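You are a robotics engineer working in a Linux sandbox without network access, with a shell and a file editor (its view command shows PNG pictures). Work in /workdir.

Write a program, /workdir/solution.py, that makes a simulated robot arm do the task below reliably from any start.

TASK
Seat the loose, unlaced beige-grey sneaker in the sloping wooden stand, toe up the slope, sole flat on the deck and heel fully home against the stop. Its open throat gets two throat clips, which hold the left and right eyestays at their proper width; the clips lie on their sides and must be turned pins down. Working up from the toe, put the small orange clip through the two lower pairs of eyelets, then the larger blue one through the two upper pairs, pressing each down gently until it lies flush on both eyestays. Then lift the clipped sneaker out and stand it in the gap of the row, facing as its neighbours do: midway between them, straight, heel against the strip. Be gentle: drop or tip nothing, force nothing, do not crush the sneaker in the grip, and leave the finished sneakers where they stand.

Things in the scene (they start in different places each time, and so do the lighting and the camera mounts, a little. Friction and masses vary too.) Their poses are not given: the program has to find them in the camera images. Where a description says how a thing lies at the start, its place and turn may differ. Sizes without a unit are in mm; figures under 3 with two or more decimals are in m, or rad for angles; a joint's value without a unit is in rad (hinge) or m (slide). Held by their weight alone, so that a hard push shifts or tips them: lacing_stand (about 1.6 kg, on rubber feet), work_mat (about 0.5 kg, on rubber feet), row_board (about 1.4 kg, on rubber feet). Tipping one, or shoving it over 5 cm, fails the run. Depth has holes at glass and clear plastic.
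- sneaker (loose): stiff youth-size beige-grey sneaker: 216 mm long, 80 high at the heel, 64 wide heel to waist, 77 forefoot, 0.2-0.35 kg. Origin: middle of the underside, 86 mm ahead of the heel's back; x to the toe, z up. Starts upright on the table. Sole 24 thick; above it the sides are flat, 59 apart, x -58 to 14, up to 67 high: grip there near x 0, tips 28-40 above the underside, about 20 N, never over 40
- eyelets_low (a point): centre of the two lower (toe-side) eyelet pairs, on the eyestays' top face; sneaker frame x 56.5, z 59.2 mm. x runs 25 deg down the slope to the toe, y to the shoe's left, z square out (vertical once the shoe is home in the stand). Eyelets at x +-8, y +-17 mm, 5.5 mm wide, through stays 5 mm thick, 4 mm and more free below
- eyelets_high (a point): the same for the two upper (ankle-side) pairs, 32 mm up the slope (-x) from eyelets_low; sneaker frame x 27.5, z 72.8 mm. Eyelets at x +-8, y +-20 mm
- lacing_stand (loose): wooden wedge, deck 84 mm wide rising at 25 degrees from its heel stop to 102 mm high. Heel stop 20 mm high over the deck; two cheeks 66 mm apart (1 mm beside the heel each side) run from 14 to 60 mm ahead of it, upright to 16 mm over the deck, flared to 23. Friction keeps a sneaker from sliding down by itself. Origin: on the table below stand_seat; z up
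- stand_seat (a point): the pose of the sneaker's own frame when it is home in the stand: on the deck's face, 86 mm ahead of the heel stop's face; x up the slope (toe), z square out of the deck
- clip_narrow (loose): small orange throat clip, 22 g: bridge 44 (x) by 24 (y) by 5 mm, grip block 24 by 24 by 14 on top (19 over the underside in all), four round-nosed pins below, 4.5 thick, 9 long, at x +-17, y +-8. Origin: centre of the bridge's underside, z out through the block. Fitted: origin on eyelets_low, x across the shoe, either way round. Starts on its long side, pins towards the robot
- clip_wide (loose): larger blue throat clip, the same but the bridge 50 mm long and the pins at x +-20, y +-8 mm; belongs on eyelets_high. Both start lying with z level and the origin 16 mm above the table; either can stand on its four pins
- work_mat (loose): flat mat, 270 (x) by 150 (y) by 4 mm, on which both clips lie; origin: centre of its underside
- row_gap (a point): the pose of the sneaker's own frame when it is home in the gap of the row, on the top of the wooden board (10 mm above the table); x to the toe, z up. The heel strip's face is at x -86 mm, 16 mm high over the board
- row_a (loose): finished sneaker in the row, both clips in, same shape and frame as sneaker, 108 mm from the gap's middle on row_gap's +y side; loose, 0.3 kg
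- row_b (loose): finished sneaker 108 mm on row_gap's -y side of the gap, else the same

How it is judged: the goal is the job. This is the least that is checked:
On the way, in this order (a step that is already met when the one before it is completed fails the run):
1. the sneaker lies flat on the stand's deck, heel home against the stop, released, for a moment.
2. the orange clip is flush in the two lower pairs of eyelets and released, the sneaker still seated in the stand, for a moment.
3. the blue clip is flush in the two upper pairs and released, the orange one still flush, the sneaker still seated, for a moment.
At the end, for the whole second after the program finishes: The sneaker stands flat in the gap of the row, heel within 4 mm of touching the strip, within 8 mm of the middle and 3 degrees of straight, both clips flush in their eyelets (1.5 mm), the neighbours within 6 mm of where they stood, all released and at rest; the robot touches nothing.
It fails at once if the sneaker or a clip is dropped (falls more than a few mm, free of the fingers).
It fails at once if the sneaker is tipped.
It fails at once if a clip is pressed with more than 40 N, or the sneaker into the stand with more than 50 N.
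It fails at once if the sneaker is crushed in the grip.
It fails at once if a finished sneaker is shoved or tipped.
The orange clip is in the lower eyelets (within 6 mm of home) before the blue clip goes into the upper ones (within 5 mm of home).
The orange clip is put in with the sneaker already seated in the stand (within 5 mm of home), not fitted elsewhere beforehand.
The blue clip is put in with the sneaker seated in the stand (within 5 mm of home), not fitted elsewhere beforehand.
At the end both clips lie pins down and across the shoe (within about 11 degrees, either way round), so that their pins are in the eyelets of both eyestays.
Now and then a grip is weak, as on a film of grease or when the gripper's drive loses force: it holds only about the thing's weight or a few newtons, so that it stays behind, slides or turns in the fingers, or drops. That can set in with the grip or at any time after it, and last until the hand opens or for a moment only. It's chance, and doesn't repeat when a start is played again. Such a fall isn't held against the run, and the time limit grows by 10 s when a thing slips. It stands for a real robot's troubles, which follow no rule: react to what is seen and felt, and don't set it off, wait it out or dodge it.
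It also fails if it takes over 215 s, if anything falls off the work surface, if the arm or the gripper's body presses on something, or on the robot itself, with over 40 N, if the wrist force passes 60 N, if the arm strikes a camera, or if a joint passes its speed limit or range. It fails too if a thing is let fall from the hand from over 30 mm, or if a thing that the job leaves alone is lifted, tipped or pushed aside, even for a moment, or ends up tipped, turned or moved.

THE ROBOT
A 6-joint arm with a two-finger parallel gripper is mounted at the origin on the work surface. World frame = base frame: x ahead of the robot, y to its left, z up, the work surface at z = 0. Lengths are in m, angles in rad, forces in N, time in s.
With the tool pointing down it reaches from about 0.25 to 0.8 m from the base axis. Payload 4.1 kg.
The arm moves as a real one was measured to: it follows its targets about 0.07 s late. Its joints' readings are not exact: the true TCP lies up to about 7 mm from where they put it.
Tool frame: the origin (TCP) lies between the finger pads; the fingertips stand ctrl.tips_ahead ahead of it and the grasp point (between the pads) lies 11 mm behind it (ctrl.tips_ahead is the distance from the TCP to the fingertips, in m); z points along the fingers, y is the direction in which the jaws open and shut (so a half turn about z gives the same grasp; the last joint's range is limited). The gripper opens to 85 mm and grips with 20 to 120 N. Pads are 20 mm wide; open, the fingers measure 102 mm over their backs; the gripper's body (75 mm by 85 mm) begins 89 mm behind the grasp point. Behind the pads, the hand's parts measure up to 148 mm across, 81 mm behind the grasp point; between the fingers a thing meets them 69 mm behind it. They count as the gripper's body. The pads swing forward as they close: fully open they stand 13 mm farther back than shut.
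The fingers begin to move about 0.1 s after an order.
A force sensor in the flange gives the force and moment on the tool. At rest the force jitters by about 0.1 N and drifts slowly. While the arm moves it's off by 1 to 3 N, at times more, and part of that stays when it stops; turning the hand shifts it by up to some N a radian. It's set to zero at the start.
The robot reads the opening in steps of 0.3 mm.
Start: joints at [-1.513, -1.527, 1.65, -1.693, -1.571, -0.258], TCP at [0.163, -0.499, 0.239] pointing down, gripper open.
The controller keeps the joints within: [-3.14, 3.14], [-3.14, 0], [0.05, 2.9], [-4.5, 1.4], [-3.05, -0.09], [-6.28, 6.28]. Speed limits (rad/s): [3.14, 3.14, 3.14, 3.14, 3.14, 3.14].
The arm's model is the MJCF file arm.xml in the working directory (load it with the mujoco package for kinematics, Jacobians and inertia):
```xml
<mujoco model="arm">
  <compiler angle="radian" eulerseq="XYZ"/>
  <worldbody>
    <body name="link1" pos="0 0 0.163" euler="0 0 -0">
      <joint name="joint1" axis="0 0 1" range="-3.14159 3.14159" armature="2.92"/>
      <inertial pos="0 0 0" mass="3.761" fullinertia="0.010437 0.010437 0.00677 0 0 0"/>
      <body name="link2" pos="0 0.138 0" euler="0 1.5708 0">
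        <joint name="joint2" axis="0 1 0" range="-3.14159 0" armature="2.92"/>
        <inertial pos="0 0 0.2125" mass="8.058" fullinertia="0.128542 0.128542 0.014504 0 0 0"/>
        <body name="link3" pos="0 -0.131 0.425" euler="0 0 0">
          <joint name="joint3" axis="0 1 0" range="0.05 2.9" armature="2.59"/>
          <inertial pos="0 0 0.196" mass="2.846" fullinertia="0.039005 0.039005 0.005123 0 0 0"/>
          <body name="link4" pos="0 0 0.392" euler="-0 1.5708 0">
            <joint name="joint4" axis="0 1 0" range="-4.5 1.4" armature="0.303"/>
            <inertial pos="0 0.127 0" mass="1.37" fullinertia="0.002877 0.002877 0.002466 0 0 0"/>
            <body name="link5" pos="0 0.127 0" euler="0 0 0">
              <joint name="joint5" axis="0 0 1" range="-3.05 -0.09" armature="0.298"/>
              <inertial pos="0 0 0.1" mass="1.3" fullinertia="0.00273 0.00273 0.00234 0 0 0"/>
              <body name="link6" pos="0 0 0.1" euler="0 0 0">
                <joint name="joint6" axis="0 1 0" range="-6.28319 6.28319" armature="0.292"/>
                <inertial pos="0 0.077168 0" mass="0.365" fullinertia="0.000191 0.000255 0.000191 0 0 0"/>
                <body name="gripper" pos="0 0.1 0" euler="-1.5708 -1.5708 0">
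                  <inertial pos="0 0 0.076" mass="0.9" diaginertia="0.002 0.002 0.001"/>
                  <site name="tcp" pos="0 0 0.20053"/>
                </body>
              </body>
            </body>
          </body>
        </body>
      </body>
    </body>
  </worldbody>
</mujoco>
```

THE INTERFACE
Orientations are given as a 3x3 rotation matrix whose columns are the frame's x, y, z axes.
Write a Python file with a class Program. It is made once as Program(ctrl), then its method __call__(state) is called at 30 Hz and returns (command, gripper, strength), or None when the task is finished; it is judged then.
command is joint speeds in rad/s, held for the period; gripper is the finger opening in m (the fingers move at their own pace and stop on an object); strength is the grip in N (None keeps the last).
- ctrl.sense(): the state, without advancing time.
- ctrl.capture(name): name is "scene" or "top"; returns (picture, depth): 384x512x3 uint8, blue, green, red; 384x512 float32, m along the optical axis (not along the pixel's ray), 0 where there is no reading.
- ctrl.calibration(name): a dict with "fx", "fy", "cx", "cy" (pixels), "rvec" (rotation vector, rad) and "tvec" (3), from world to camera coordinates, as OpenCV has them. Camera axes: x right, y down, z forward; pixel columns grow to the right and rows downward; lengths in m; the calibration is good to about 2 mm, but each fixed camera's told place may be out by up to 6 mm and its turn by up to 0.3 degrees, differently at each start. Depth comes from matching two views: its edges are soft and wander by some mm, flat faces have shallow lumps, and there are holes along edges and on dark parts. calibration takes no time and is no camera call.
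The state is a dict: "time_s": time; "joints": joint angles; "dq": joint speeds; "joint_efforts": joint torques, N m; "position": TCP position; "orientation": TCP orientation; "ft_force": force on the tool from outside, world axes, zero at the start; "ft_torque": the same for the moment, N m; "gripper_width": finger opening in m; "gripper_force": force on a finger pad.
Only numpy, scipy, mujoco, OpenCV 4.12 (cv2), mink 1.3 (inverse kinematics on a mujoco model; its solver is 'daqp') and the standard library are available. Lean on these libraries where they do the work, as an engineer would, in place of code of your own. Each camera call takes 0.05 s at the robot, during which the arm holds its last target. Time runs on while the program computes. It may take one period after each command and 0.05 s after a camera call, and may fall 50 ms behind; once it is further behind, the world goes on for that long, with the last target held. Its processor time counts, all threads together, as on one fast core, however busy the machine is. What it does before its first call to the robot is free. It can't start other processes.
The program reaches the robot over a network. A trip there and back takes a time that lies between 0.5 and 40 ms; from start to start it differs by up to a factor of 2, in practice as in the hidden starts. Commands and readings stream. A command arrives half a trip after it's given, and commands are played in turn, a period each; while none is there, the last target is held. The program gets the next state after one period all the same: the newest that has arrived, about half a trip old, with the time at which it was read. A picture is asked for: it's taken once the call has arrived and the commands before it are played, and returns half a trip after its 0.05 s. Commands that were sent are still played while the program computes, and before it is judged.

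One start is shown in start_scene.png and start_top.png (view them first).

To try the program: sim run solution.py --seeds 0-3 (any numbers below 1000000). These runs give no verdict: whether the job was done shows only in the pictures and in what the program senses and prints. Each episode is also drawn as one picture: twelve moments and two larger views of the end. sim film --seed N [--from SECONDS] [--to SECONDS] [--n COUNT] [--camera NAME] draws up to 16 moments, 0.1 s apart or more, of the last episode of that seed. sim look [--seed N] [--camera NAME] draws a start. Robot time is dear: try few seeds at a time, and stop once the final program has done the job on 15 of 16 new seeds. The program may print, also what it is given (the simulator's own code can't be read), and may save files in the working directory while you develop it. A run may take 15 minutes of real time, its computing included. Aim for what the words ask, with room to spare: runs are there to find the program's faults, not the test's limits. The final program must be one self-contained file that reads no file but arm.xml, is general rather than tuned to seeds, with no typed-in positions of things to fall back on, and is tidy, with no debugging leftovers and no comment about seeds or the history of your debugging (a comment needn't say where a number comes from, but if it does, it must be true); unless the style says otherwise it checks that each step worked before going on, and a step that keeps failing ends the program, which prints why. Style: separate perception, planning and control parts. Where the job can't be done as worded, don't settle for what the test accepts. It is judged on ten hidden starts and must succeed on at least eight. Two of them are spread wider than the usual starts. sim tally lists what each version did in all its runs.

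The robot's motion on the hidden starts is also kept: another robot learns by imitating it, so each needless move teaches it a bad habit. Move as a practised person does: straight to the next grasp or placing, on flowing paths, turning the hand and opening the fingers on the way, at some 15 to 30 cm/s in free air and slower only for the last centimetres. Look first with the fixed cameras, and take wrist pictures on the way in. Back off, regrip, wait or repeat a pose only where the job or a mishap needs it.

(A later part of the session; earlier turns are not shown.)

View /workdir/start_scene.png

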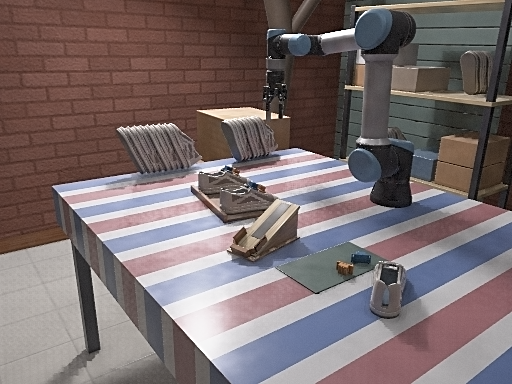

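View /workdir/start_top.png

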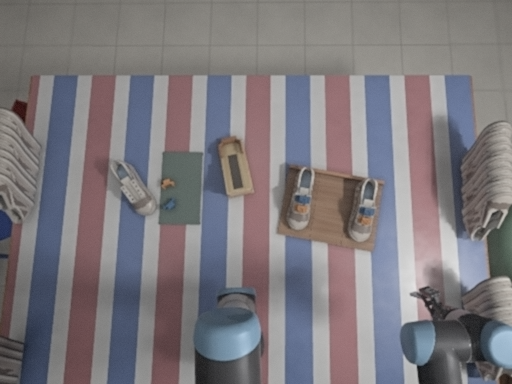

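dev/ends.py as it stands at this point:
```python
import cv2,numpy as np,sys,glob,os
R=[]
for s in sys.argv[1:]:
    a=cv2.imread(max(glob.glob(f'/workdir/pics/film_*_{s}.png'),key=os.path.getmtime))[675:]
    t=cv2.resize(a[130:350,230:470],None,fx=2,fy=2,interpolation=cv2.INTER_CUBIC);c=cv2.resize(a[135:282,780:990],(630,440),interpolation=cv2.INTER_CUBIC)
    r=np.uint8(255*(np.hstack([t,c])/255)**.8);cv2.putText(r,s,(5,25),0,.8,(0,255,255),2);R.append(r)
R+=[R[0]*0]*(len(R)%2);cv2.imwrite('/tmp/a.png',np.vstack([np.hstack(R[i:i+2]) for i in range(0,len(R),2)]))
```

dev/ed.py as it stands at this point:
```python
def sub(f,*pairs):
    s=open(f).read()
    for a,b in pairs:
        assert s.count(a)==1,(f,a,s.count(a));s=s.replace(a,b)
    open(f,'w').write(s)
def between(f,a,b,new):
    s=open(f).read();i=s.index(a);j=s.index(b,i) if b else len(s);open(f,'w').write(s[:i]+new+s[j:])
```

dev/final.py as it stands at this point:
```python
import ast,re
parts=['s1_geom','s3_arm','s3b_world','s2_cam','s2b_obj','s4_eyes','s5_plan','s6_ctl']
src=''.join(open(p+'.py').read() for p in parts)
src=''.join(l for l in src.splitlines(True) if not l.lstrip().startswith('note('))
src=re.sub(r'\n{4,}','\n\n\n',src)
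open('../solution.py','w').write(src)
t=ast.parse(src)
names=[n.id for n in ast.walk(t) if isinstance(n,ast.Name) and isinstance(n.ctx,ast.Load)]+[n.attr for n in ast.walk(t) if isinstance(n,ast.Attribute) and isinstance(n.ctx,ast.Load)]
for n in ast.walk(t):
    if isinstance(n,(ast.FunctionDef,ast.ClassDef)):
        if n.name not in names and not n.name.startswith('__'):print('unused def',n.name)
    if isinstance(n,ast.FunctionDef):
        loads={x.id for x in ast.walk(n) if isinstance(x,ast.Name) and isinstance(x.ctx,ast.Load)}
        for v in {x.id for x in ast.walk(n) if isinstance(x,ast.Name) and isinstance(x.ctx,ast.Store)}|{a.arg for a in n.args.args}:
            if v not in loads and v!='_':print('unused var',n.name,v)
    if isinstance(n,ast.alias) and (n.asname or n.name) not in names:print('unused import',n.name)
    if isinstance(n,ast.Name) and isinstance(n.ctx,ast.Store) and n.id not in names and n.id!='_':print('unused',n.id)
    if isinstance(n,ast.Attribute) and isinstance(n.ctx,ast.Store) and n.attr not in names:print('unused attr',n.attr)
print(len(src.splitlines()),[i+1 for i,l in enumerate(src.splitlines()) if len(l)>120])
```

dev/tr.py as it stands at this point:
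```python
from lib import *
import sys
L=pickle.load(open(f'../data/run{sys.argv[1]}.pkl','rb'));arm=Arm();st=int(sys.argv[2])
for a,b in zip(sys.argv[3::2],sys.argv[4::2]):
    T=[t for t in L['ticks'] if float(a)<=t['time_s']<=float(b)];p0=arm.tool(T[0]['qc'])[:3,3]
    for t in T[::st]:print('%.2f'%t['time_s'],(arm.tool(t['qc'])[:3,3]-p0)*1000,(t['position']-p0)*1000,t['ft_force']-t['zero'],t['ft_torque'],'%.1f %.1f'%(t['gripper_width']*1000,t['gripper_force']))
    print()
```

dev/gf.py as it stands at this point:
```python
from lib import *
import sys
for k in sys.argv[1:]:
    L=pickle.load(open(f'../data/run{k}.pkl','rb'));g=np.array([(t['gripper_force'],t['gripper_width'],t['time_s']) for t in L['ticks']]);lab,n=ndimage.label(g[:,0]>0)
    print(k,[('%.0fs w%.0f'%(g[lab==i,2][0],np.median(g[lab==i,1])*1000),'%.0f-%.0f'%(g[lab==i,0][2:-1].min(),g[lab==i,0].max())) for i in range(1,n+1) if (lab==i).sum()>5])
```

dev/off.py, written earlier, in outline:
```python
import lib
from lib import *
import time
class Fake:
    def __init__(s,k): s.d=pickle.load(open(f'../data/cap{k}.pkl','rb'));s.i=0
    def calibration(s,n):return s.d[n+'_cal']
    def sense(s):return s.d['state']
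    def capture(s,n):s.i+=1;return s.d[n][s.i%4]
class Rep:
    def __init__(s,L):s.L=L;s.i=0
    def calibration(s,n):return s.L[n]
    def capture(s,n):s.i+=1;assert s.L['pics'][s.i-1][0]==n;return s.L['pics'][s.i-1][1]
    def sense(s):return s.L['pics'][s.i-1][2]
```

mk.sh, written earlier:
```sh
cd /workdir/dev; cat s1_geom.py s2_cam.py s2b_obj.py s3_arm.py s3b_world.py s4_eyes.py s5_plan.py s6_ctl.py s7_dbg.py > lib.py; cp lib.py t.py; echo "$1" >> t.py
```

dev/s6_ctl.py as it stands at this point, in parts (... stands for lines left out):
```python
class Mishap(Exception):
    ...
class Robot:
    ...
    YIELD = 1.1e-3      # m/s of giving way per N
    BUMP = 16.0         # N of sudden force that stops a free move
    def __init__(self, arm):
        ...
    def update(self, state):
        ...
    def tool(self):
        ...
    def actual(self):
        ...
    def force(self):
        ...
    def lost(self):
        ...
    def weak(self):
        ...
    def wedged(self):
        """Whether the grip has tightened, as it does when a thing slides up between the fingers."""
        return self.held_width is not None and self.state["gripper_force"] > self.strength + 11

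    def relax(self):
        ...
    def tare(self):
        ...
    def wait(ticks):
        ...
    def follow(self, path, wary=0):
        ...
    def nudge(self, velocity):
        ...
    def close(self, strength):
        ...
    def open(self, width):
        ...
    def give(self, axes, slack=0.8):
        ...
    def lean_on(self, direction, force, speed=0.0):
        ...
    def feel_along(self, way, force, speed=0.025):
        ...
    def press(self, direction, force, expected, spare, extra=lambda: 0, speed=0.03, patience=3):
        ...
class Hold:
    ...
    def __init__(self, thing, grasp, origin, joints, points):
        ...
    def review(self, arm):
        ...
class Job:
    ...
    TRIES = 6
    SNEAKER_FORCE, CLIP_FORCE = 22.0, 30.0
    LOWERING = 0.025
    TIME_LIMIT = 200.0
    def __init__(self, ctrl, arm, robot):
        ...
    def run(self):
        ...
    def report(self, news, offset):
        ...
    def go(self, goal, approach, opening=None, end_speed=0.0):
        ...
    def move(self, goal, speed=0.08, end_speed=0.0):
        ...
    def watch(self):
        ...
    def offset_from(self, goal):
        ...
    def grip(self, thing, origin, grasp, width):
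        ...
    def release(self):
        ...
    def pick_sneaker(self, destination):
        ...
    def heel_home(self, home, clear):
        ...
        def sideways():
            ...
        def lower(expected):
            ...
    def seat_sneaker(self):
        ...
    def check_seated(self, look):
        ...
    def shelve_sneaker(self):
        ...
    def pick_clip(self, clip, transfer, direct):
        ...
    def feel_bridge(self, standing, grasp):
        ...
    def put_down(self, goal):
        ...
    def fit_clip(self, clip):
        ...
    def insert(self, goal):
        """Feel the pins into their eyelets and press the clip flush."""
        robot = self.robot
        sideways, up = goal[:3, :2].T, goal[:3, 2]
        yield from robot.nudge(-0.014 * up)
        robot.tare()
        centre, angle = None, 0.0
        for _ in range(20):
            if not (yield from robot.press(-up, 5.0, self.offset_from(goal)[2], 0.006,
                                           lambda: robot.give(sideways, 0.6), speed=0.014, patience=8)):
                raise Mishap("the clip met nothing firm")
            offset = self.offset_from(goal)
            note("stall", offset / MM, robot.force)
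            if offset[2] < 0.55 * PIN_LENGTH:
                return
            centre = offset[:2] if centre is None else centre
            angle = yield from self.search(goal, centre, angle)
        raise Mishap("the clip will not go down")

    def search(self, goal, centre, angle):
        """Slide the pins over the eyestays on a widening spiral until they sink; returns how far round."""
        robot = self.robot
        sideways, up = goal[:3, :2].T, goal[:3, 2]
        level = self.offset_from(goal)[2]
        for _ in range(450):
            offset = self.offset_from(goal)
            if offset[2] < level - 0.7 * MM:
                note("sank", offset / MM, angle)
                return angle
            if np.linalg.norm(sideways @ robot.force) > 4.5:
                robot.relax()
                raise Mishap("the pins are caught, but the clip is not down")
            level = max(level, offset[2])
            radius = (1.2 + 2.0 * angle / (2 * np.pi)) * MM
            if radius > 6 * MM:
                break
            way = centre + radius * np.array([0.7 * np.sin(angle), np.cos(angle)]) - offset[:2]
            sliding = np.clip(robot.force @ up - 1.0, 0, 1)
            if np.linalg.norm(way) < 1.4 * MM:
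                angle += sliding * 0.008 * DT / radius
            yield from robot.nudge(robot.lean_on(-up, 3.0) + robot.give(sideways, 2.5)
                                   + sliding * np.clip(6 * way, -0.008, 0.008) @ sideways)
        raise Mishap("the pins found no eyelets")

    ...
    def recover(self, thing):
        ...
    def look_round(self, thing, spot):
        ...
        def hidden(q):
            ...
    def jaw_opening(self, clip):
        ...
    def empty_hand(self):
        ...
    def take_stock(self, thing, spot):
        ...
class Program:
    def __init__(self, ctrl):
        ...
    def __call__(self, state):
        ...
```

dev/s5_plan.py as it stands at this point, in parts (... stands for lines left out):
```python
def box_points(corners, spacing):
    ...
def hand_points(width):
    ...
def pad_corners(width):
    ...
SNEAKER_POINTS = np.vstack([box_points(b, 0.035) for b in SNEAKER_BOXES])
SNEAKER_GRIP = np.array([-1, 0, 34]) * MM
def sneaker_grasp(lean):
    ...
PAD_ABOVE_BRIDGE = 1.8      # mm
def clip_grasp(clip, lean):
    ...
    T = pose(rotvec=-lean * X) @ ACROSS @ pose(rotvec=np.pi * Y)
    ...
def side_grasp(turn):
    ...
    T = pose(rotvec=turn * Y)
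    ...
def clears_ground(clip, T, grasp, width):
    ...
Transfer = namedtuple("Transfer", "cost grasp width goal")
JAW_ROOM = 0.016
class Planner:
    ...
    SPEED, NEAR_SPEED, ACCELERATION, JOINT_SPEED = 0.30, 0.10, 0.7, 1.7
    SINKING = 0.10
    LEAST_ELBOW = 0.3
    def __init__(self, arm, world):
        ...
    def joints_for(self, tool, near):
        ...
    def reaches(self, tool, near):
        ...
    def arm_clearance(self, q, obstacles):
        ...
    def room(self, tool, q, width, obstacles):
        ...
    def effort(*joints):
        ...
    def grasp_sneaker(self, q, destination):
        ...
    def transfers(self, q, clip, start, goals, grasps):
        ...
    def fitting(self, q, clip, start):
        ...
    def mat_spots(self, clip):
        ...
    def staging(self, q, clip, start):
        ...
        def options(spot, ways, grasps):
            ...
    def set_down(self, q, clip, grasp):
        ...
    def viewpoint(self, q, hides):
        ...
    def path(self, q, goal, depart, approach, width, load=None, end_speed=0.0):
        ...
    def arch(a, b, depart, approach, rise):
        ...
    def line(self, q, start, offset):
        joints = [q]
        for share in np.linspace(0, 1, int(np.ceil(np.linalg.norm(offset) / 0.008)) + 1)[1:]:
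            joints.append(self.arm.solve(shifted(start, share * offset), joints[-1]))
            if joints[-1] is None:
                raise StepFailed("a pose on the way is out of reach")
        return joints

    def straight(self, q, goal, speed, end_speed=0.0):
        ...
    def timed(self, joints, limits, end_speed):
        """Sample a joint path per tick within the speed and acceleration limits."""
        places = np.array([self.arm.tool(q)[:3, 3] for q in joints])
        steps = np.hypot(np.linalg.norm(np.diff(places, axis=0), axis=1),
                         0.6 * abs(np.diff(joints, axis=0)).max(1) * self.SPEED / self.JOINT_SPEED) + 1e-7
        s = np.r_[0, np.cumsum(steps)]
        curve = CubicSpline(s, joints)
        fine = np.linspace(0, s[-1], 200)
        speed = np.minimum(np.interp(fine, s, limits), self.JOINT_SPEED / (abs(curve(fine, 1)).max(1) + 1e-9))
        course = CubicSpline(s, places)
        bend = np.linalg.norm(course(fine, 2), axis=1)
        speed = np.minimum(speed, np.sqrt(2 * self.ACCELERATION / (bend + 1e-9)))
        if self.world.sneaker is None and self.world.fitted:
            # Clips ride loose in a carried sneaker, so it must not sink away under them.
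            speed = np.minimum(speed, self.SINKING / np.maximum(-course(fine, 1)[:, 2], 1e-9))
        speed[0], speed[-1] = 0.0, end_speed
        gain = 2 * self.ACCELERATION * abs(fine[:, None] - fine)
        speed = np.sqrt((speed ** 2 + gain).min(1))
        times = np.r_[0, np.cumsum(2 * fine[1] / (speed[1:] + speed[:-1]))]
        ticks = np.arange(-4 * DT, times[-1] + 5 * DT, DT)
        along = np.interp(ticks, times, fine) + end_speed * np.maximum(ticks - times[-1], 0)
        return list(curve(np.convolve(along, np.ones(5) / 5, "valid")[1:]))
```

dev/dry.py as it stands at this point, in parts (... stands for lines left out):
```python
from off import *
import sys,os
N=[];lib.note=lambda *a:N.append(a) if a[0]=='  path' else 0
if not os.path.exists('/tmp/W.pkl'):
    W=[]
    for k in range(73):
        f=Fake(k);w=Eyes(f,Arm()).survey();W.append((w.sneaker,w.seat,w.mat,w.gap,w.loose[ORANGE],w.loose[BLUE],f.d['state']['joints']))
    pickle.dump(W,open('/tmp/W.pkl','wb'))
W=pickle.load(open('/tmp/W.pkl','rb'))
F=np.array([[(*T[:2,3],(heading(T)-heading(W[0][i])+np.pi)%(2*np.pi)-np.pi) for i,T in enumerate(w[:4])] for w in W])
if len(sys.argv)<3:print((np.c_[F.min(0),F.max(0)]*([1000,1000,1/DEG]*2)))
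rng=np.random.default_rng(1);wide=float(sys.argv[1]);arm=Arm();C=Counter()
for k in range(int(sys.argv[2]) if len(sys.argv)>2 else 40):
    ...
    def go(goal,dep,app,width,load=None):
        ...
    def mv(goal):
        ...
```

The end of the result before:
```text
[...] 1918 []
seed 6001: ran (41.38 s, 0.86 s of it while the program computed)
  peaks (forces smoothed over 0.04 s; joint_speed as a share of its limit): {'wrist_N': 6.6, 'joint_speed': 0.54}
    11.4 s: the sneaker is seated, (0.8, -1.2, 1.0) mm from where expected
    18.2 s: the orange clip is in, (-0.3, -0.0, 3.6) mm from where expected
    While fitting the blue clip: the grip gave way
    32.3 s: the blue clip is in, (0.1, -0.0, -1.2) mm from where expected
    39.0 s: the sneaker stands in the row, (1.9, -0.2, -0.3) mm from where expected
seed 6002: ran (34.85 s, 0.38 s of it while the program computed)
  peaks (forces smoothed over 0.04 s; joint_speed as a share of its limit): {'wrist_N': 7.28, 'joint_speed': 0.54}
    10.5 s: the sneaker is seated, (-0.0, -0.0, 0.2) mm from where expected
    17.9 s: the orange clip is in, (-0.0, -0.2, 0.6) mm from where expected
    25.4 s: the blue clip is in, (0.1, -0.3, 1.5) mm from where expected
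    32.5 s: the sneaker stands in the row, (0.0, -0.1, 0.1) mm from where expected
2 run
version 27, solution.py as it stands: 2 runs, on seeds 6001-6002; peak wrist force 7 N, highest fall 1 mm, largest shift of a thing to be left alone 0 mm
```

```bash
cd /workdir; sim run solution.py --seeds 6003-6006 | grep -v -e drawn -e printed; python dev/ends.py 6001 6002 6003 6004 6005 6006; sim tally | tail -1
```

View /tmp/a.png

```text
seed 6003: ran (33.98 s, 0.33 s of it while the program computed)
  peaks (forces smoothed over 0.04 s; joint_speed as a share of its limit): {'wrist_N': 8.94, 'joint_speed': 0.54}
    9.8 s: the sneaker is seated, (2.3, -0.7, 3.1) mm from where expected
    16.9 s: the orange clip is in, (0.0, -0.1, 1.8) mm from where expected
    23.6 s: the blue clip is in, (0.0, -1.1, 3.6) mm from where expected
    31.6 s: the sneaker stands in the row, (-0.3, -0.1, -0.5) mm from where expected
seed 6004: ran (40.26 s, 0.77 s of it while the program computed)
  peaks (forces smoothed over 0.04 s; joint_speed as a share of its limit): {'wrist_N': 8.23, 'joint_speed': 0.54}
    10.3 s: the sneaker is seated, (1.0, -0.3, 1.4) mm from where expected
    While fitting the orange clip: the grip gave way
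    23.6 s: the orange clip is in, (0.0, -0.2, 4.5) mm from where expected
    30.2 s: the blue clip is in, (-0.1, -0.9, 1.1) mm from where expected
    37.9 s: the sneaker stands in the row, (-0.0, -0.0, -0.2) mm from where expected
seed 6005: ran (34.62 s, 0.41 s of it while the program computed)
  peaks (forces smoothed over 0.04 s; joint_speed as a share of its limit): {'wrist_N': 9.02, 'joint_speed': 0.54}
    11.0 s: the sneaker is seated, (0.6, -0.7, 0.5) mm from where expected
    18.2 s: the orange clip is in, (0.0, -0.4, 2.3) mm from where expected
    25.2 s: the blue clip is in, (0.1, -0.3, -0.6) mm from where expected
    32.2 s: the sneaker stands in the row, (-0.1, -0.1, -0.2) mm from where expected
seed 6006: ran (34.57 s, 0.39 s of it while the program computed)
  peaks (forces smoothed over 0.04 s; joint_speed as a share of its limit): {'wrist_N': 10.63, 'joint_speed': 0.54}
    10.4 s: the sneaker is seated, (0.4, 1.2, -1.1) mm from where expected
    17.6 s: the orange clip is in, (-0.0, -2.0, 3.7) mm from where expected
    24.9 s: the blue clip is in, (-0.2, -2.1, 2.9) mm from where expected
    32.2 s: the sneaker stands in the row, (0.6, -0.0, 0.7) mm from where expected
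4 run
version 27, solution.py as it stands: 6 runs, on seeds 6001-6006; peak wrist force 11 N, highest fall 1 mm, largest shift of a thing to be left alone 0 mm
```

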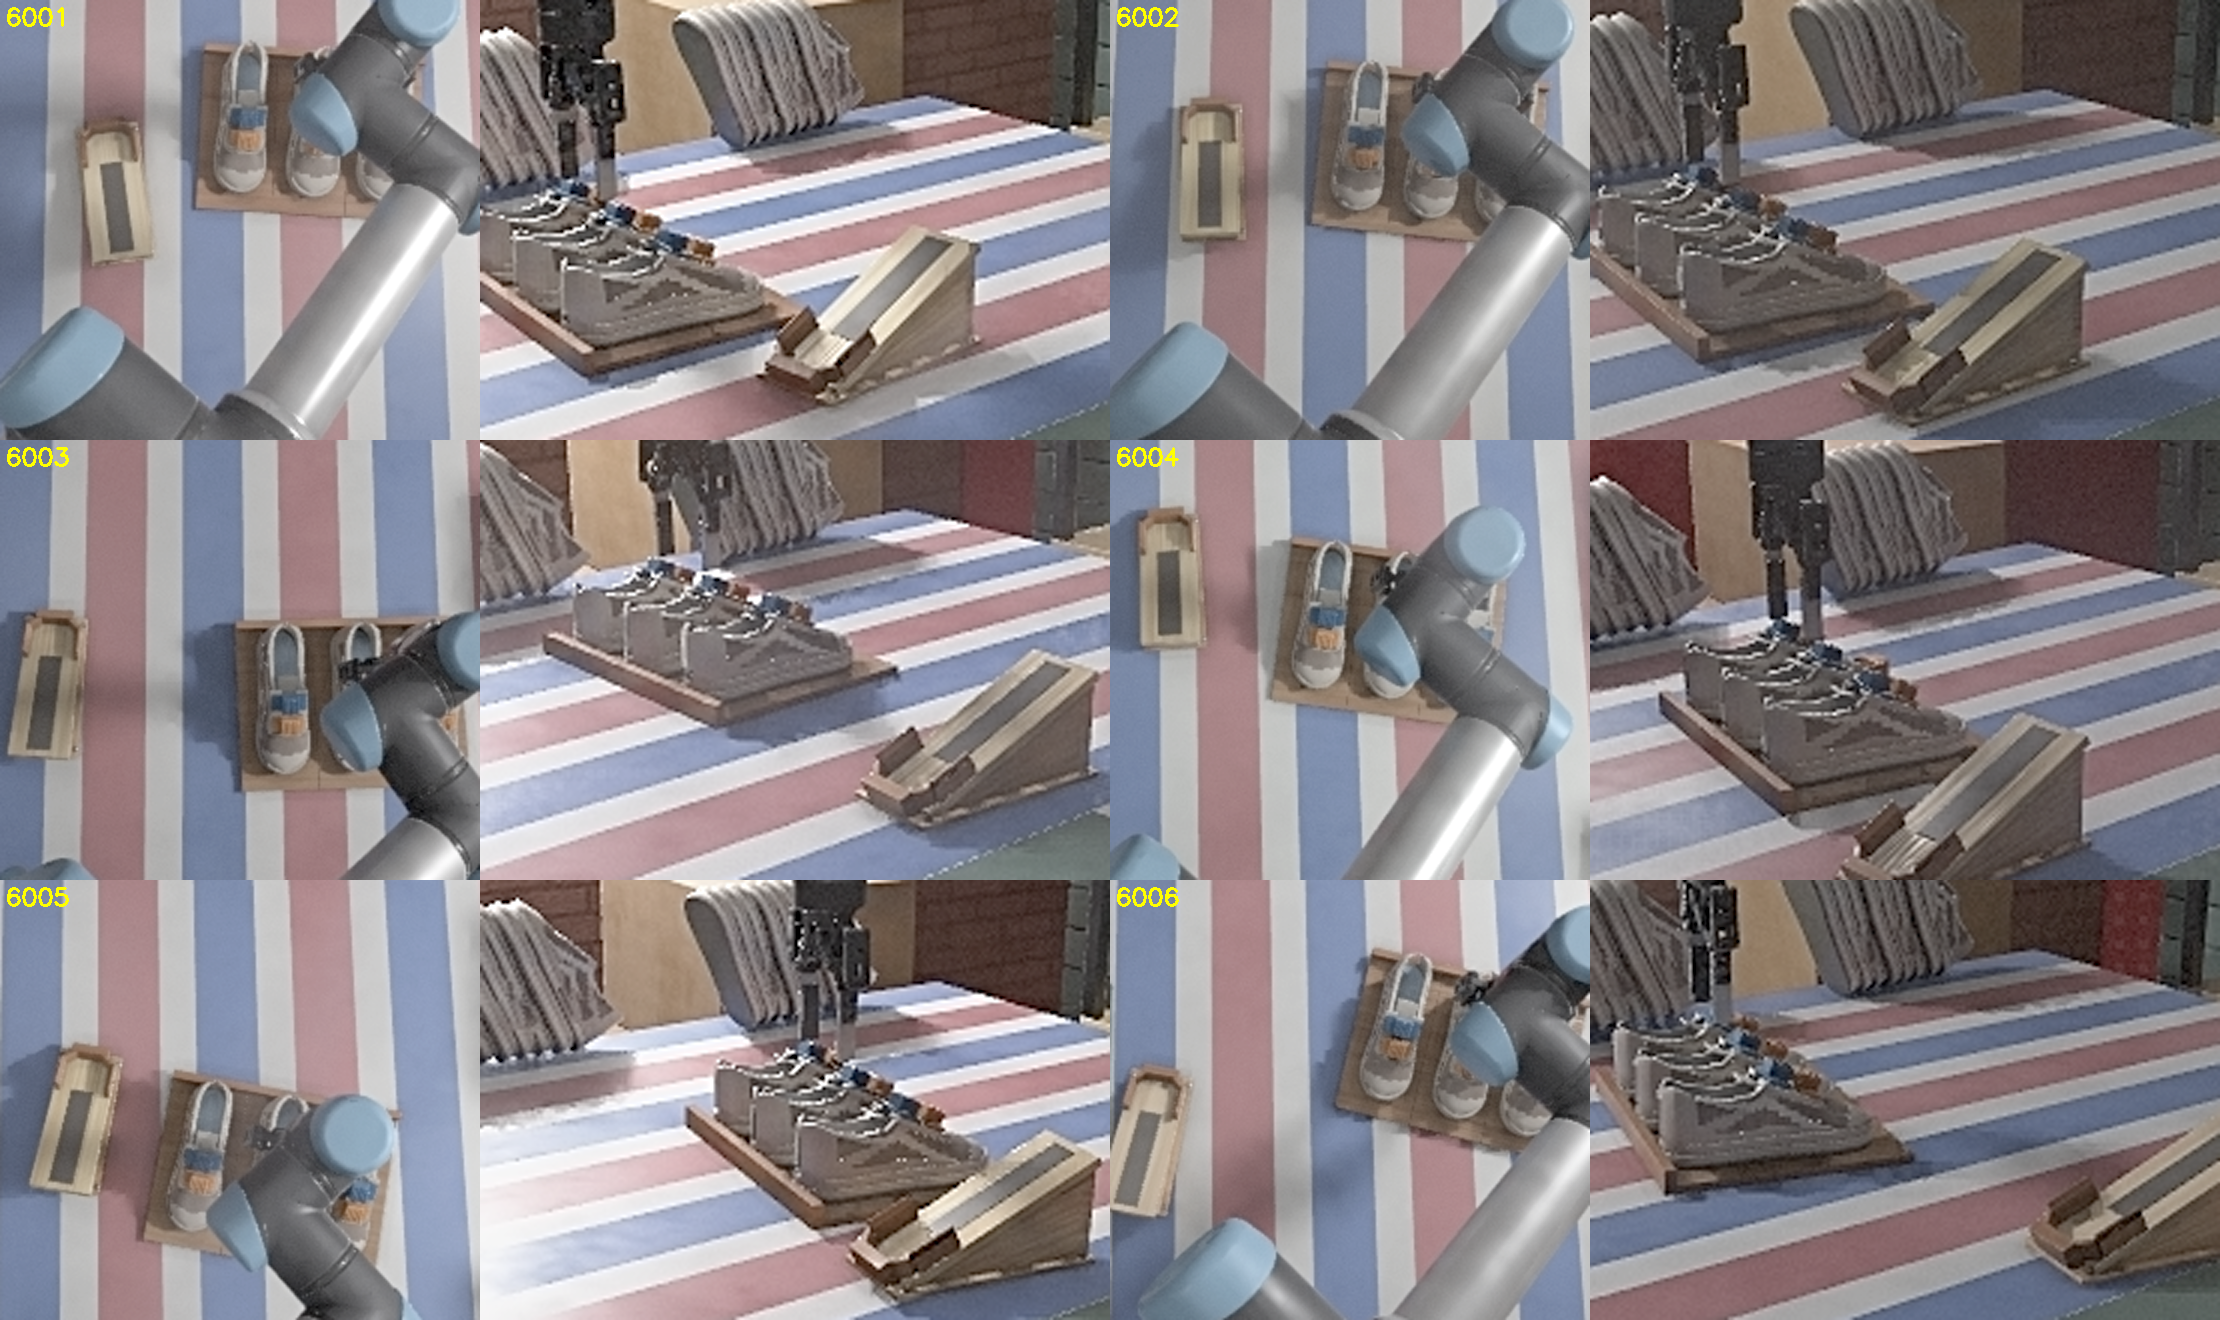

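```bash
cd /workdir; sim film --seed 6004 --from 22.6 --to 25 --n 4 --camera scene; cp $(ls -t pics/part_*6004.png | head -1) /tmp/p1.png; sim film --seed 6004 --from 13.2 --to 14.7 --n 4 --camera scene; cp $(ls -t pics/part_*6004.png | head -1) /tmp/p0.png;  sim film --seed 6004 --from 19.5 --to 26.7 --n 4 --camera top; cp $(ls -t pics/part_*6004.png | head -1) /tmp/p2.png; python -c "
import cv2,numpy as np
R=[]
for f,(y,x) in(('p0',(235,315)),('p1',(180,265)),('p2',(135,215))):
    a=cv2.imread(f'/tmp/{f}.png');H,W=450,600
    R.append(np.hstack([a[j*H:(j+1)*H,i*W:(i+1)*W][y:y+90,x:x+100] for j in range(2) for i in range(2)]))
cv2.imwrite('/tmp/a.png',np.uint8(255*(cv2.resize(np.vstack(R),None,fx=5,fy=5,interpolation=cv2.INTER_CUBIC)/255)**.7))"
```

View /tmp/a.png

```text
picture: /workdir/pics/part_4_6004.png
picture: /workdir/pics/part_5_6004.png
picture: /workdir/pics/part_6_6004.png
```

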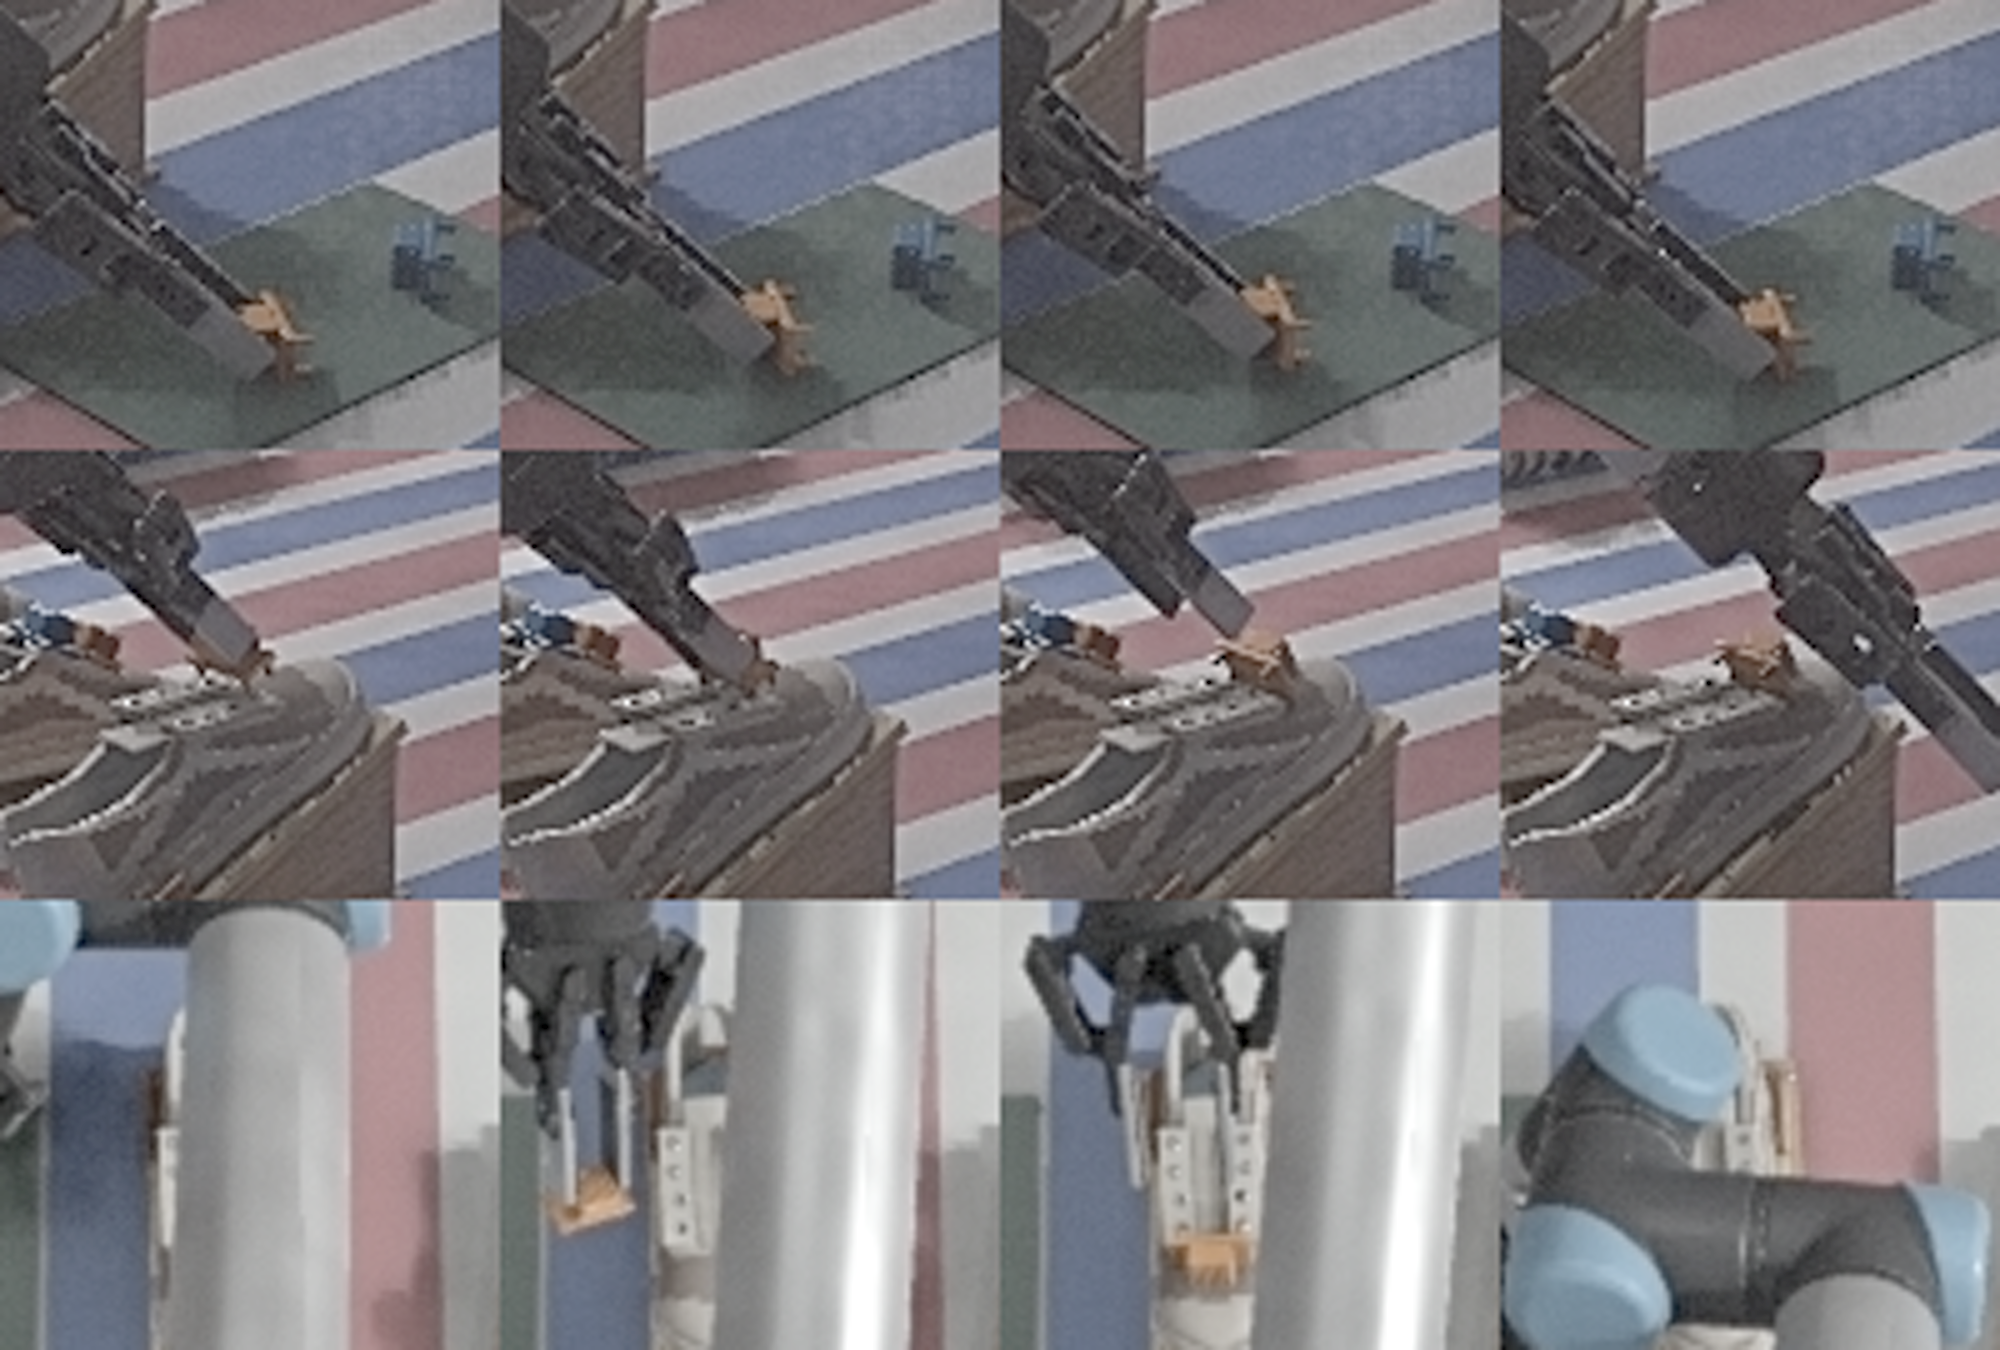

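```bash
cd /workdir/dev; python - <<'E'
from ed import *
sub('s6_ctl.py',('''            if offset[2] < 0.55 * PIN_LENGTH:
                return
''','''            if offset[2] < 0.55 * PIN_LENGTH:
                yield from self.check_pins(up)
                return
'''),("speed=0.014, patience=8)","speed=0.014, patience=5)"),
('''    def search(self''','''    def check_pins(self, up):
        """A clip that has turned in the fingers can stop at the right height too, but only pins that
        are in their eyelets hold it both towards the toe and towards the heel."""
        robot = self.robot
        across = self.world.sneaker[:3, 1]
        toewards = np.cross(across, up)
        for direction, play in ((toewards, 2.2 * MM), (-toewards, 3.2 * MM)):
            start = robot.actual[:3, 3]
            for tick in itertools.count():
                if -robot.force @ direction > 2.8:
                    break
                if (robot.actual[:3, 3] - start) @ direction > play or tick > 60:
                    raise Mishap("the pins are not in the eyelets")
                yield from robot.nudge(robot.lean_on(direction, 4.5, 0.007) + robot.lean_on(-up, 3.0)
                                       + robot.give(across))
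            note("tug", (robot.actual[:3, 3] - start) @ direction / MM, robot.force)
        for _ in range(2):
            yield from robot.nudge(robot.give(toewards, 0.3) + robot.lean_on(-up, 4.0))

    def search(self'''))
E
python final.py; sh mk.sh '
_grip = Job.grip
WRONG = {ORANGE: pose((0, .008, .008))}
def grip(self, thing, *a):
    yield from _grip(self, thing, *a)
    if thing in WRONG: self.hold.grasp = WRONG.pop(thing) @ self.hold.grasp
Job.grip = grip'
cd ..; sim run dev/t.py --seeds 6004 | tail -n +12
```

```text
unused def Program
1937 []
    9.82 stop [ 1.  -0.3  1.4] [-4.2  0.1  6.5]
    10.02 release [ 1.1 -0.2  1.4] [-2.   0.4  4.3]
    10.28 seated [ 0.  -0.9 -0. ] [0.1 0.  0.1] 8
    10.3 s: the sneaker is seated, (1.1, -0.2, 1.4) mm from where expected
    10.28 plan 45 [-0.6  0.4 -0.7] [-0.7 -0.  -0.7]
    12.45   calib ttsts
    13.43 width 21.4 31.0
    16.89 stall [0.  0.1 2.7] [0.3 0.2 6.8]
    While fitting the orange clip: the pins are not in the eyelets
    17.29 recover
    22.46   clipfit [135, 284, 368, 175, 271, 318]
    22.46   found orange [547.5 201.   13. ] [0. 0. 1.] [-0.1  0.6 23.8]
    22.46 again [ 0.3 -0.8 -0.2] 8
    22.46 plan 0 [-0. -0. -1.] [ 0.  0. -1.]
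    24.52   calib ttstss
    25.49 width 21.8 31.8
    28.29 stall [-0.1  0.3  0.5] [-1.2  0.2  4.3]
    28.56 tug 1.4 [3.1 0.4 1.5]
    28.93 tug 1.5 [-3.3  0.3  4.6]
    29.0 s: the orange clip is in, (-0.1, 0.1, 0.5) mm from where expected
    29.19 plan 45 [-0.4  0.6 -0.7] [ 0.7  0.  -0.7]
    30.99   calib ttstssts
    30.99 shows None
    31.96 width 21.4 30.9
    35.39 stall [-0.  -0.8  1.5] [-0.6  0.5  4.6]
    35.52 tug 0.5 [3.6 0.1 2.6]
    35.89 tug 1.5 [-4.  -0.4  5.1]
    36.0 s: the blue clip is in, (-0.0, -1.9, 1.6) mm from where expected
    38.49 width 57.9 25.5
    41.36 down [ 9.2 -0.2 25.3]
    While standing the sneaker in the row: the grip gave way
    42.36 recover
    44.76   sneaker 2.4 [ 518.6 -298.     9.1] [  0.7  -2.4 170.4] [ 0. -0.  1.]
    44.76   flat 2.5 [-20.9   2.2   0. ] -1.2
    47.23 width 57.9 25.6
    48.13 down [ 8.2 -1.1 25.2]
    49.40 deck [ 4.6 -4.4 -0. ] [-1.2  1.9  9.4]
    While standing the sneaker in the row: the heel found no stop
    51.13 recover
    53.57   sneaker 2.4 [ 527.5 -294.7    9. ] [  0.3  -3.6 170.1] [-0. -0.  1.]
    53.57   flat 2.4 [-29.4  -2.2   0. ] -1.0
    56.05 width 57.9 25.7
    56.98 down [10.1  0.1 25. ]
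    58.22 deck [12.   1.1 -0. ] [-2.1  1.3  8.3]
    59.08 stop [0.4 1.  0.1] [-9.2  2.3  5.9]
    59.28 release [0.5 1.  0.2] [-3.8  0.4  1.9]
    59.28 yaw [-0.  -0.1 -0.1]
    59.3 s: the sneaker stands in the row, (0.5, 1.0, 0.2) mm from where expected
    60.38 DONE
    62.02 END [ 0.6  1.9 -0.7] [ 0.   2.5 -0.1]
    saved 26
seed 6004 drawn, picture: /workdir/pics/film_141_6004.png
1 run
```

```bash
cd /workdir/dev; python tr.py 26 3 41.3 42.5; python tr.py 26 1 47.3 48.5; python tr.py 26 5 48.5 51.2; python gf.py 26
```

```text
41.33 [0. 0. 0.] [-0.3  0.2  2.6] [-0.5  0.4 -2. ] [ 0.  -0.1  0. ] 57.6 32.5
41.42 [ 0.  -0.  -2.5] [-0.2  0.2 -0.5] [ 0.5  0.3 -0.4] [ 0.  -0.1  0. ] 57.6 32.5
41.52 [ 0. -0. -5.] [-0.1  0.1 -3. ] [0.  0.3 0.7] [ 0.  -0.1  0. ] 57.6 32.5
41.62 [ 0.  -0.  -7.5] [-0.1  0.1 -5.5] [ 0.  -0.   0.4] [ 0.  -0.1  0. ] 57.6 32.5
41.73 [  0.1  -0.1 -10. ] [-0.1  0.1 -8. ] [ 0.2 -0.   0.3] [ 0.  -0.1  0. ] 57.6 32.5
41.83 [  0.1  -0.1 -12.5] [ -0.    0.1 -10.5] [ 0.1 -0.   0.1] [ 0.  -0.1  0. ] 57.6 32.5
41.92 [  0.1  -0.1 -15. ] [ -0.    0.1 -13. ] [-0.1  0.4  0.5] [ 0.  -0.1  0. ] 57.6 32.5
42.02 [  0.1  -0.1 -17.5] [ -0.    0.  -15.5] [-0.1  0.6  0.6] [ 0.  -0.1  0. ] 57.6 32.5
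42.12 [  0.1  -0.1 -20. ] [ -0.   0. -18.] [0.  0.  0.5] [ 0.  -0.1  0. ] 57.6 32.5
42.23 [  0.1  -0.1 -21.7] [ -0.    0.  -20.4] [ 0.1  0.1 -0.2] [ 0.  -0.1  0. ] 57.6 32.5
42.33 [  0.1  -0.1 -22.7] [  0.  -0. -22.] [ 0.4 -0.2  1.9] [ 0.1  0.  -0. ] 57.6 32.8
42.42 [  0.1  -0.1 -22.2] [  0.2  -0.1 -22.2] [-0.4  0.2  5.4] [0.4 0.3 0. ] 57.6 33.1

47.30 [0. 0. 0.] [ 0.2 -0.1 -0.7] [ 0.7 -0.5  3.6] [-0.1 -0.2  0. ] 57.9 25.4
47.33 [-0.1  0.   1.2] [ 0.1 -0.1 -0.7] [ 0.2 -0.2  0.7] [-0.  -0.1  0. ] 57.9 25.0
47.37 [-0.2  0.   3.1] [-0.1  0.1 -0.5] [-0.1  0.  -0.8] [ 0.  -0.1  0. ] 57.9 25.0
47.40 [-0.3  0.1  5.5] [-0.2  0.2  0.2] [-0.1 -0.  -0.7] [ 0.  -0.1  0. ] 57.9 25.0
47.43 [-0.5  0.1  8.3] [-0.4  0.2  1.5] [ 0.   0.1 -0.9] [ 0. -0.  0.] 57.9 25.0
47.47 [-0.7  0.2 11.4] [-0.5  0.3  3.4] [ 0.   0.2 -1.2] [ 0. -0.  0.] 57.9 25.0
47.50 [-0.9  0.2 14.6] [-0.7  0.3  5.8] [ 0.5 -0.2 -1. ] [ 0.  -0.1  0. ] 57.9 25.0
47.53 [-1.1  0.3 17.9] [-0.8  0.4  8.7] [-0.2  0.3 -0.6] [ 0.  -0.1  0. ] 57.9 25.0
47.57 [-1.3  0.3 21.1] [-1.   0.4 11.8] [ 0.   0.5 -0.6] [ 0.  -0.1  0. ] 57.9 25.0
47.60 [-1.5  0.4 24.3] [-1.1  0.4 15. ] [-0.5  0.  -0.3] [ 0.  -0.1  0. ] 57.9 25.0
47.63 [-1.7  0.4 27.2] [-1.3  0.4 18.3] [-0.8  0.2 -0.9] [ 0. -0.  0.] 57.9 25.0
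47.67 [-1.9  0.5 29.9] [-1.5  0.5 21.6] [-0.1  0.2 -0.9] [ 0. -0.  0.] 57.9 25.0
47.70 [-2.   0.5 32. ] [-1.6  0.5 24.7] [ 0.3  0.4 -0. ] [ 0.  -0.1  0. ] 57.9 25.0
47.73 [-2.1  0.5 33.8] [-1.8  0.5 27.6] [-0.1  0.7 -0.1] [ 0. -0.  0.] 57.9 25.0
47.77 [-1.6  0.9 34.6] [-1.9  0.5 30.1] [ 0.5 -0.3  0.6] [ 0. -0.  0.] 57.9 25.0
47.80 [-0.8  1.5 34.4] [-2.   0.6 32.2] [-0.5  0.1  0.5] [-0.  0.  0.] 57.9 25.0
47.83 [ 0.2  2.1 34.1] [-1.8  0.7 33.7] [-0.8 -0.6  0.6] [-0.   0.1  0. ] 57.9 25.0
47.87 [ 0.4  2.3 32.7] [-1.2  1.1 34.3] [ 0.1 -1.1  0.9] [-0. -0.  0.] 57.9 25.0
47.90 [-0.2  1.8 30.9] [-0.5  1.5 34.3] [ 0.2 -0.   0.6] [ 0.  -0.1  0. ] 57.9 25.0
47.93 [-0.9  1.3 29.1] [ 0.1  1.9 33.6] [1.2 0.2 1. ] [ 0.1 -0.2  0. ] 57.9 25.0
47.97 [-1.1  1.2 27.4] [ 0.1  1.9 32.2] [0.8 0.5 1.1] [ 0.1 -0.2  0. ] 57.9 25.0
48.00 [-0.4  1.6 26. ] [-0.4  1.7 30.4] [ 0.2 -0.4  0.3] [ 0.  -0.1  0. ] 57.9 25.0
48.03 [ 1.1  2.6 24.9] [-0.9  1.5 28.6] [-1.4 -0.8 -0.3] [-0.1  0.1  0. ] 57.9 25.0
48.07 [ 3.   3.9 24.1] [-0.7  1.6 27. ] [-1.7 -1.3  0.6] [-0.1  0.1  0. ] 57.9 25.0
48.10 [ 5.4  5.5 23.4] [ 0.   2.2 25.6] [-1.3 -1.4  0.3] [-0.1  0.1  0. ] 57.9 25.0
48.13 [ 5.4  5.5 22.6] [ 1.5  3.2 24.5] [ 0.5  0.1 -0.4] [-0.1  0.1  0. ] 57.9 25.0
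48.17 [ 5.4  5.6 21.7] [ 3.4  4.4 23.7] [ 1.6  2.  -0.6] [ 0.1 -0.2  0. ] 57.9 25.0
48.20 [ 5.4  5.6 20.9] [ 4.7  5.3 22.9] [ 1.7  1.3 -0.3] [ 0.1 -0.2  0. ] 57.9 25.0
48.23 [ 5.4  5.6 20.1] [ 5.2  5.6 22.1] [ 1.2  1.2 -0.4] [ 0.1 -0.1  0. ] 57.9 25.0
48.27 [ 5.4  5.6 19.2] [ 5.3  5.8 21.3] [ 0.5  1.3 -0.4] [ 0.  -0.1  0. ] 57.9 25.0
48.30 [ 5.4  5.6 18.4] [ 5.3  5.8 20.4] [ 0.7  1.1 -0.2] [ 0.  -0.1  0. ] 57.9 25.0
48.33 [ 5.4  5.6 17.6] [ 5.3  5.8 19.6] [ 0.8  0.9 -0.2] [ 0.  -0.1  0. ] 57.9 25.0
48.37 [ 5.4  5.6 16.7] [ 5.3  5.8 18.7] [ 0.9  0.5 -0.1] [ 0.  -0.1  0. ] 57.9 25.0
48.40 [ 5.4  5.6 15.9] [ 5.3  5.8 17.9] [ 0.9  0.7 -0.4] [ 0.  -0.1  0. ] 57.9 25.0
48.43 [ 5.4  5.6 15. ] [ 5.3  5.8 17.1] [ 1.4  1.1 -0.4] [ 0.  -0.1  0. ] 57.9 25.0
48.47 [ 5.5  5.7 14.2] [ 5.3  5.8 16.3] [ 1.3  1.1 -0.4] [ 0.  -0.1  0. ] 57.9 25.0
48.50 [ 5.5  5.7 13.4] [ 5.3  5.8 15.4] [ 0.6  0.6 -0.4] [ 0.  -0.1  0. ] 57.9 25.0

48.50 [0. 0. 0.] [-0.1  0.1  2. ] [ 0.6  0.6 -0.4] [ 0.  -0.1  0. ] 57.9 25.0
48.67 [ 0.   0.1 -4.2] [-0.1  0.2 -2.1] [1.  0.7 0.8] [ 0.  -0.1  0. ] 57.9 25.0
48.83 [ 0.1  0.1 -8.3] [-0.1  0.2 -6.3] [ 1.   1.7 -0.7] [ 0.  -0.1  0. ] 57.9 25.0
49.00 [  0.1   0.2 -11.8] [ -0.    0.3 -10.4] [ 1.4  1.3 -0.6] [ 0.  -0.1  0. ] 57.9 25.0
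49.17 [  0.1   0.2 -13.4] [ -0.    0.4 -12.8] [0.5 1.1 0.2] [ 0.  -0.1  0. ] 57.9 25.0
49.33 [  0.2   0.3 -14.6] [  0.1   0.3 -14.2] [-1.1  2.4  8.2] [ 0.3  0.4 -0. ] 57.9 25.8
49.50 [  2.5   0.1 -14. ] [  1.    0.2 -14.1] [0.3 1.  2.5] [0.1 0.2 0. ] 57.9 25.2
49.67 [  4.1  -0.1 -14. ] [  3.2   0.  -14.1] [0.4 0.8 1.6] [-0.   0.1  0. ] 57.9 25.2
49.83 [  5.6  -0.3 -13.9] [  4.7  -0.2 -14. ] [-0.5  1.1  2.3] [0.1 0.3 0. ] 57.9 25.0
50.00 [  7.1  -0.6 -13.7] [  6.   -0.4 -13.9] [-1.6  0.9  2.4] [0.1 0.7 0. ] 57.9 25.0
50.17 [  8.6  -0.7 -13.7] [  7.5  -0.6 -13.8] [-0.9  1.4  2.3] [0.1 0.7 0. ] 57.9 25.0
50.33 [ 10.1  -0.9 -13.6] [  9.   -0.8 -13.7] [-1.5  1.3  2.2] [0.  0.7 0. ] 57.9 24.9
50.50 [ 11.5  -1.1 -13.4] [ 10.5  -1.  -13.6] [-1.3  1.1  2.4] [0.  0.7 0. ] 57.9 24.8
50.67 [ 13.   -1.3 -13.3] [ 12.   -1.2 -13.5] [-1.7  1.2  2.2] [-0.   0.7  0. ] 57.9 24.8
50.83 [ 14.5  -1.5 -13.2] [ 13.4  -1.4 -13.4] [-1.2  0.6  2.4] [-0.   0.7  0. ] 57.9 24.7
51.00 [ 16.   -1.7 -13.2] [ 14.9  -1.7 -13.3] [-0.9  1.1  2.1] [-0.   0.7  0. ] 57.9 24.7
51.17 [ 16.9  -1.9 -13.1] [ 16.4  -1.9 -13.2] [-1.2  0.8  2.4] [-0.1  0.7  0. ] 57.9 24.6

26 [('5s w58', '27-28'), ('13s w21', '31-31'), ('25s w22', '32-32'), ('32s w21', '30-31'), ('38s w58', '13-34'), ('47s w58', '25-26'), ('56s w58', '25-26')]
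```

```bash
cd /workdir/dev; python - <<'E'
from ed import *
sub('s6_ctl.py',("self.strength + 11","self.strength + 14.5"),("(toewards, 2.2 * MM), (-toewards, 3.2 * MM)","(toewards, 2.6 * MM), (-toewards, 3.2 * MM)"))
sub('s5_plan.py',('''        return list(curve(np.convolve(along, np.ones(5) / 5, "valid")[1:]))''','''        along = np.convolve(along, np.ones(5) / 5, "valid")[1:]
        beyond = np.maximum(along - s[-1], 0)
        return list(curve(along - beyond) + np.outer(beyond, (joints[-1] - joints[-2]) / steps[-1]))'''),
("np.linalg.norm(offset) / 0.008","np.linalg.norm(offset) / 0.003"))
E
python final.py; sh mk.sh; cat > hop.py <<'E'
from off import *
lib.note=lambda *a:0
W=pickle.load(open('/tmp/W.pkl','rb'));arm=Arm();rng=np.random.default_rng(0);O=[]
for k in range(40):
    *Ts,o,b,q=W[k];w=World(Ts[3]@planar(*rng.normal(0,(.005,.002,.02)))@pose(.004*X),*Ts[1:]);w.fitted=set(CLIPS);P=Planner(arm,w);g=P.grasp_sneaker(q,w.gap);q=P.joints_for(w.sneaker@g,q);w.sneaker=None
    goal=w.gap@pose((.009,0,.026))@g;p=P.path(q,goal,.035*Z,.008*Z,.058,apply(inverse(g),SNEAKER_POINTS),.025);x=np.array([arm.tool(j)[:3,3]-goal[:3,3] for j in p])*1000;O.append([*x[-1],*(x[-1]-x[-2]),len(p)])
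print(np.min(O,0),np.max(O,0))
E
python hop.py; python dry.py 0 73 | tail -3; python dry.py 1.4 80 | tail -3; python - <<'E'
from off import *
lib.note=lambda *a:0
W=pickle.load(open('/tmp/W.pkl','rb'));arm=Arm();*Ts,o,b,q=W[3];w=World(*Ts);w.loose={ORANGE:o,BLUE:b};P=Planner(arm,w);g=P.grasp_sneaker(q,w.seat);p=P.path(q,w.sneaker@g,0*Z,.05*Z,.085);w.sneaker=None
p=P.path(p[-1],w.seat@pose((.008,0,.033))@g,.035*Z,.004*w.seat[:3,2],.058,apply(inverse(g),SNEAKER_POINTS));print((np.linalg.norm(np.diff([arm.tool(j)[:3,3] for j in p],axis=0),axis=1)*3000).round())
E
```

```text
unused def Program
1939 []
[-0.   0.  -2.4 -0.   0.  -0.9 25. ] [-0.   0.  -1.6 -0.   0.  -0.8 30. ]
Counter({'ok': 73, ('lean', np.float64(-1.0)): 71, ('staged', 'blue'): 5, ('lean', np.float64(-0.98)): 2, ('staged', 'orange'): 0})
Counter({'ok': 80, ('lean', np.float64(-1.0)): 69, ('lean', np.float64(-0.98)): 10, ('lean', np.float64(-0.94)): 1, ('staged', 'orange'): 0, ('staged', 'blue'): 0})
[ 1.  2.  4.  6.  7.  8.  9. 10. 10. 10. 10. 10. 11. 12. 13. 15. 16. 18. 20. 23. 25. 27. 28. 29. 29. 29. 29. 29. 29. 29. 29. 29. 29. 29. 29. 29. 28. 28. 28. 28. 28. 28. 28. 28. 28. 28. 28. 28. 28.
 28. 28. 28. 28. 28. 28. 28. 29. 29. 29. 29. 29. 29. 29. 29. 29. 29. 29. 29. 29. 29. 29. 29. 29. 29. 28. 26. 25. 22. 20. 18. 16. 13. 10.  8.  6.  4.  3.  2.  1.  0.]
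```

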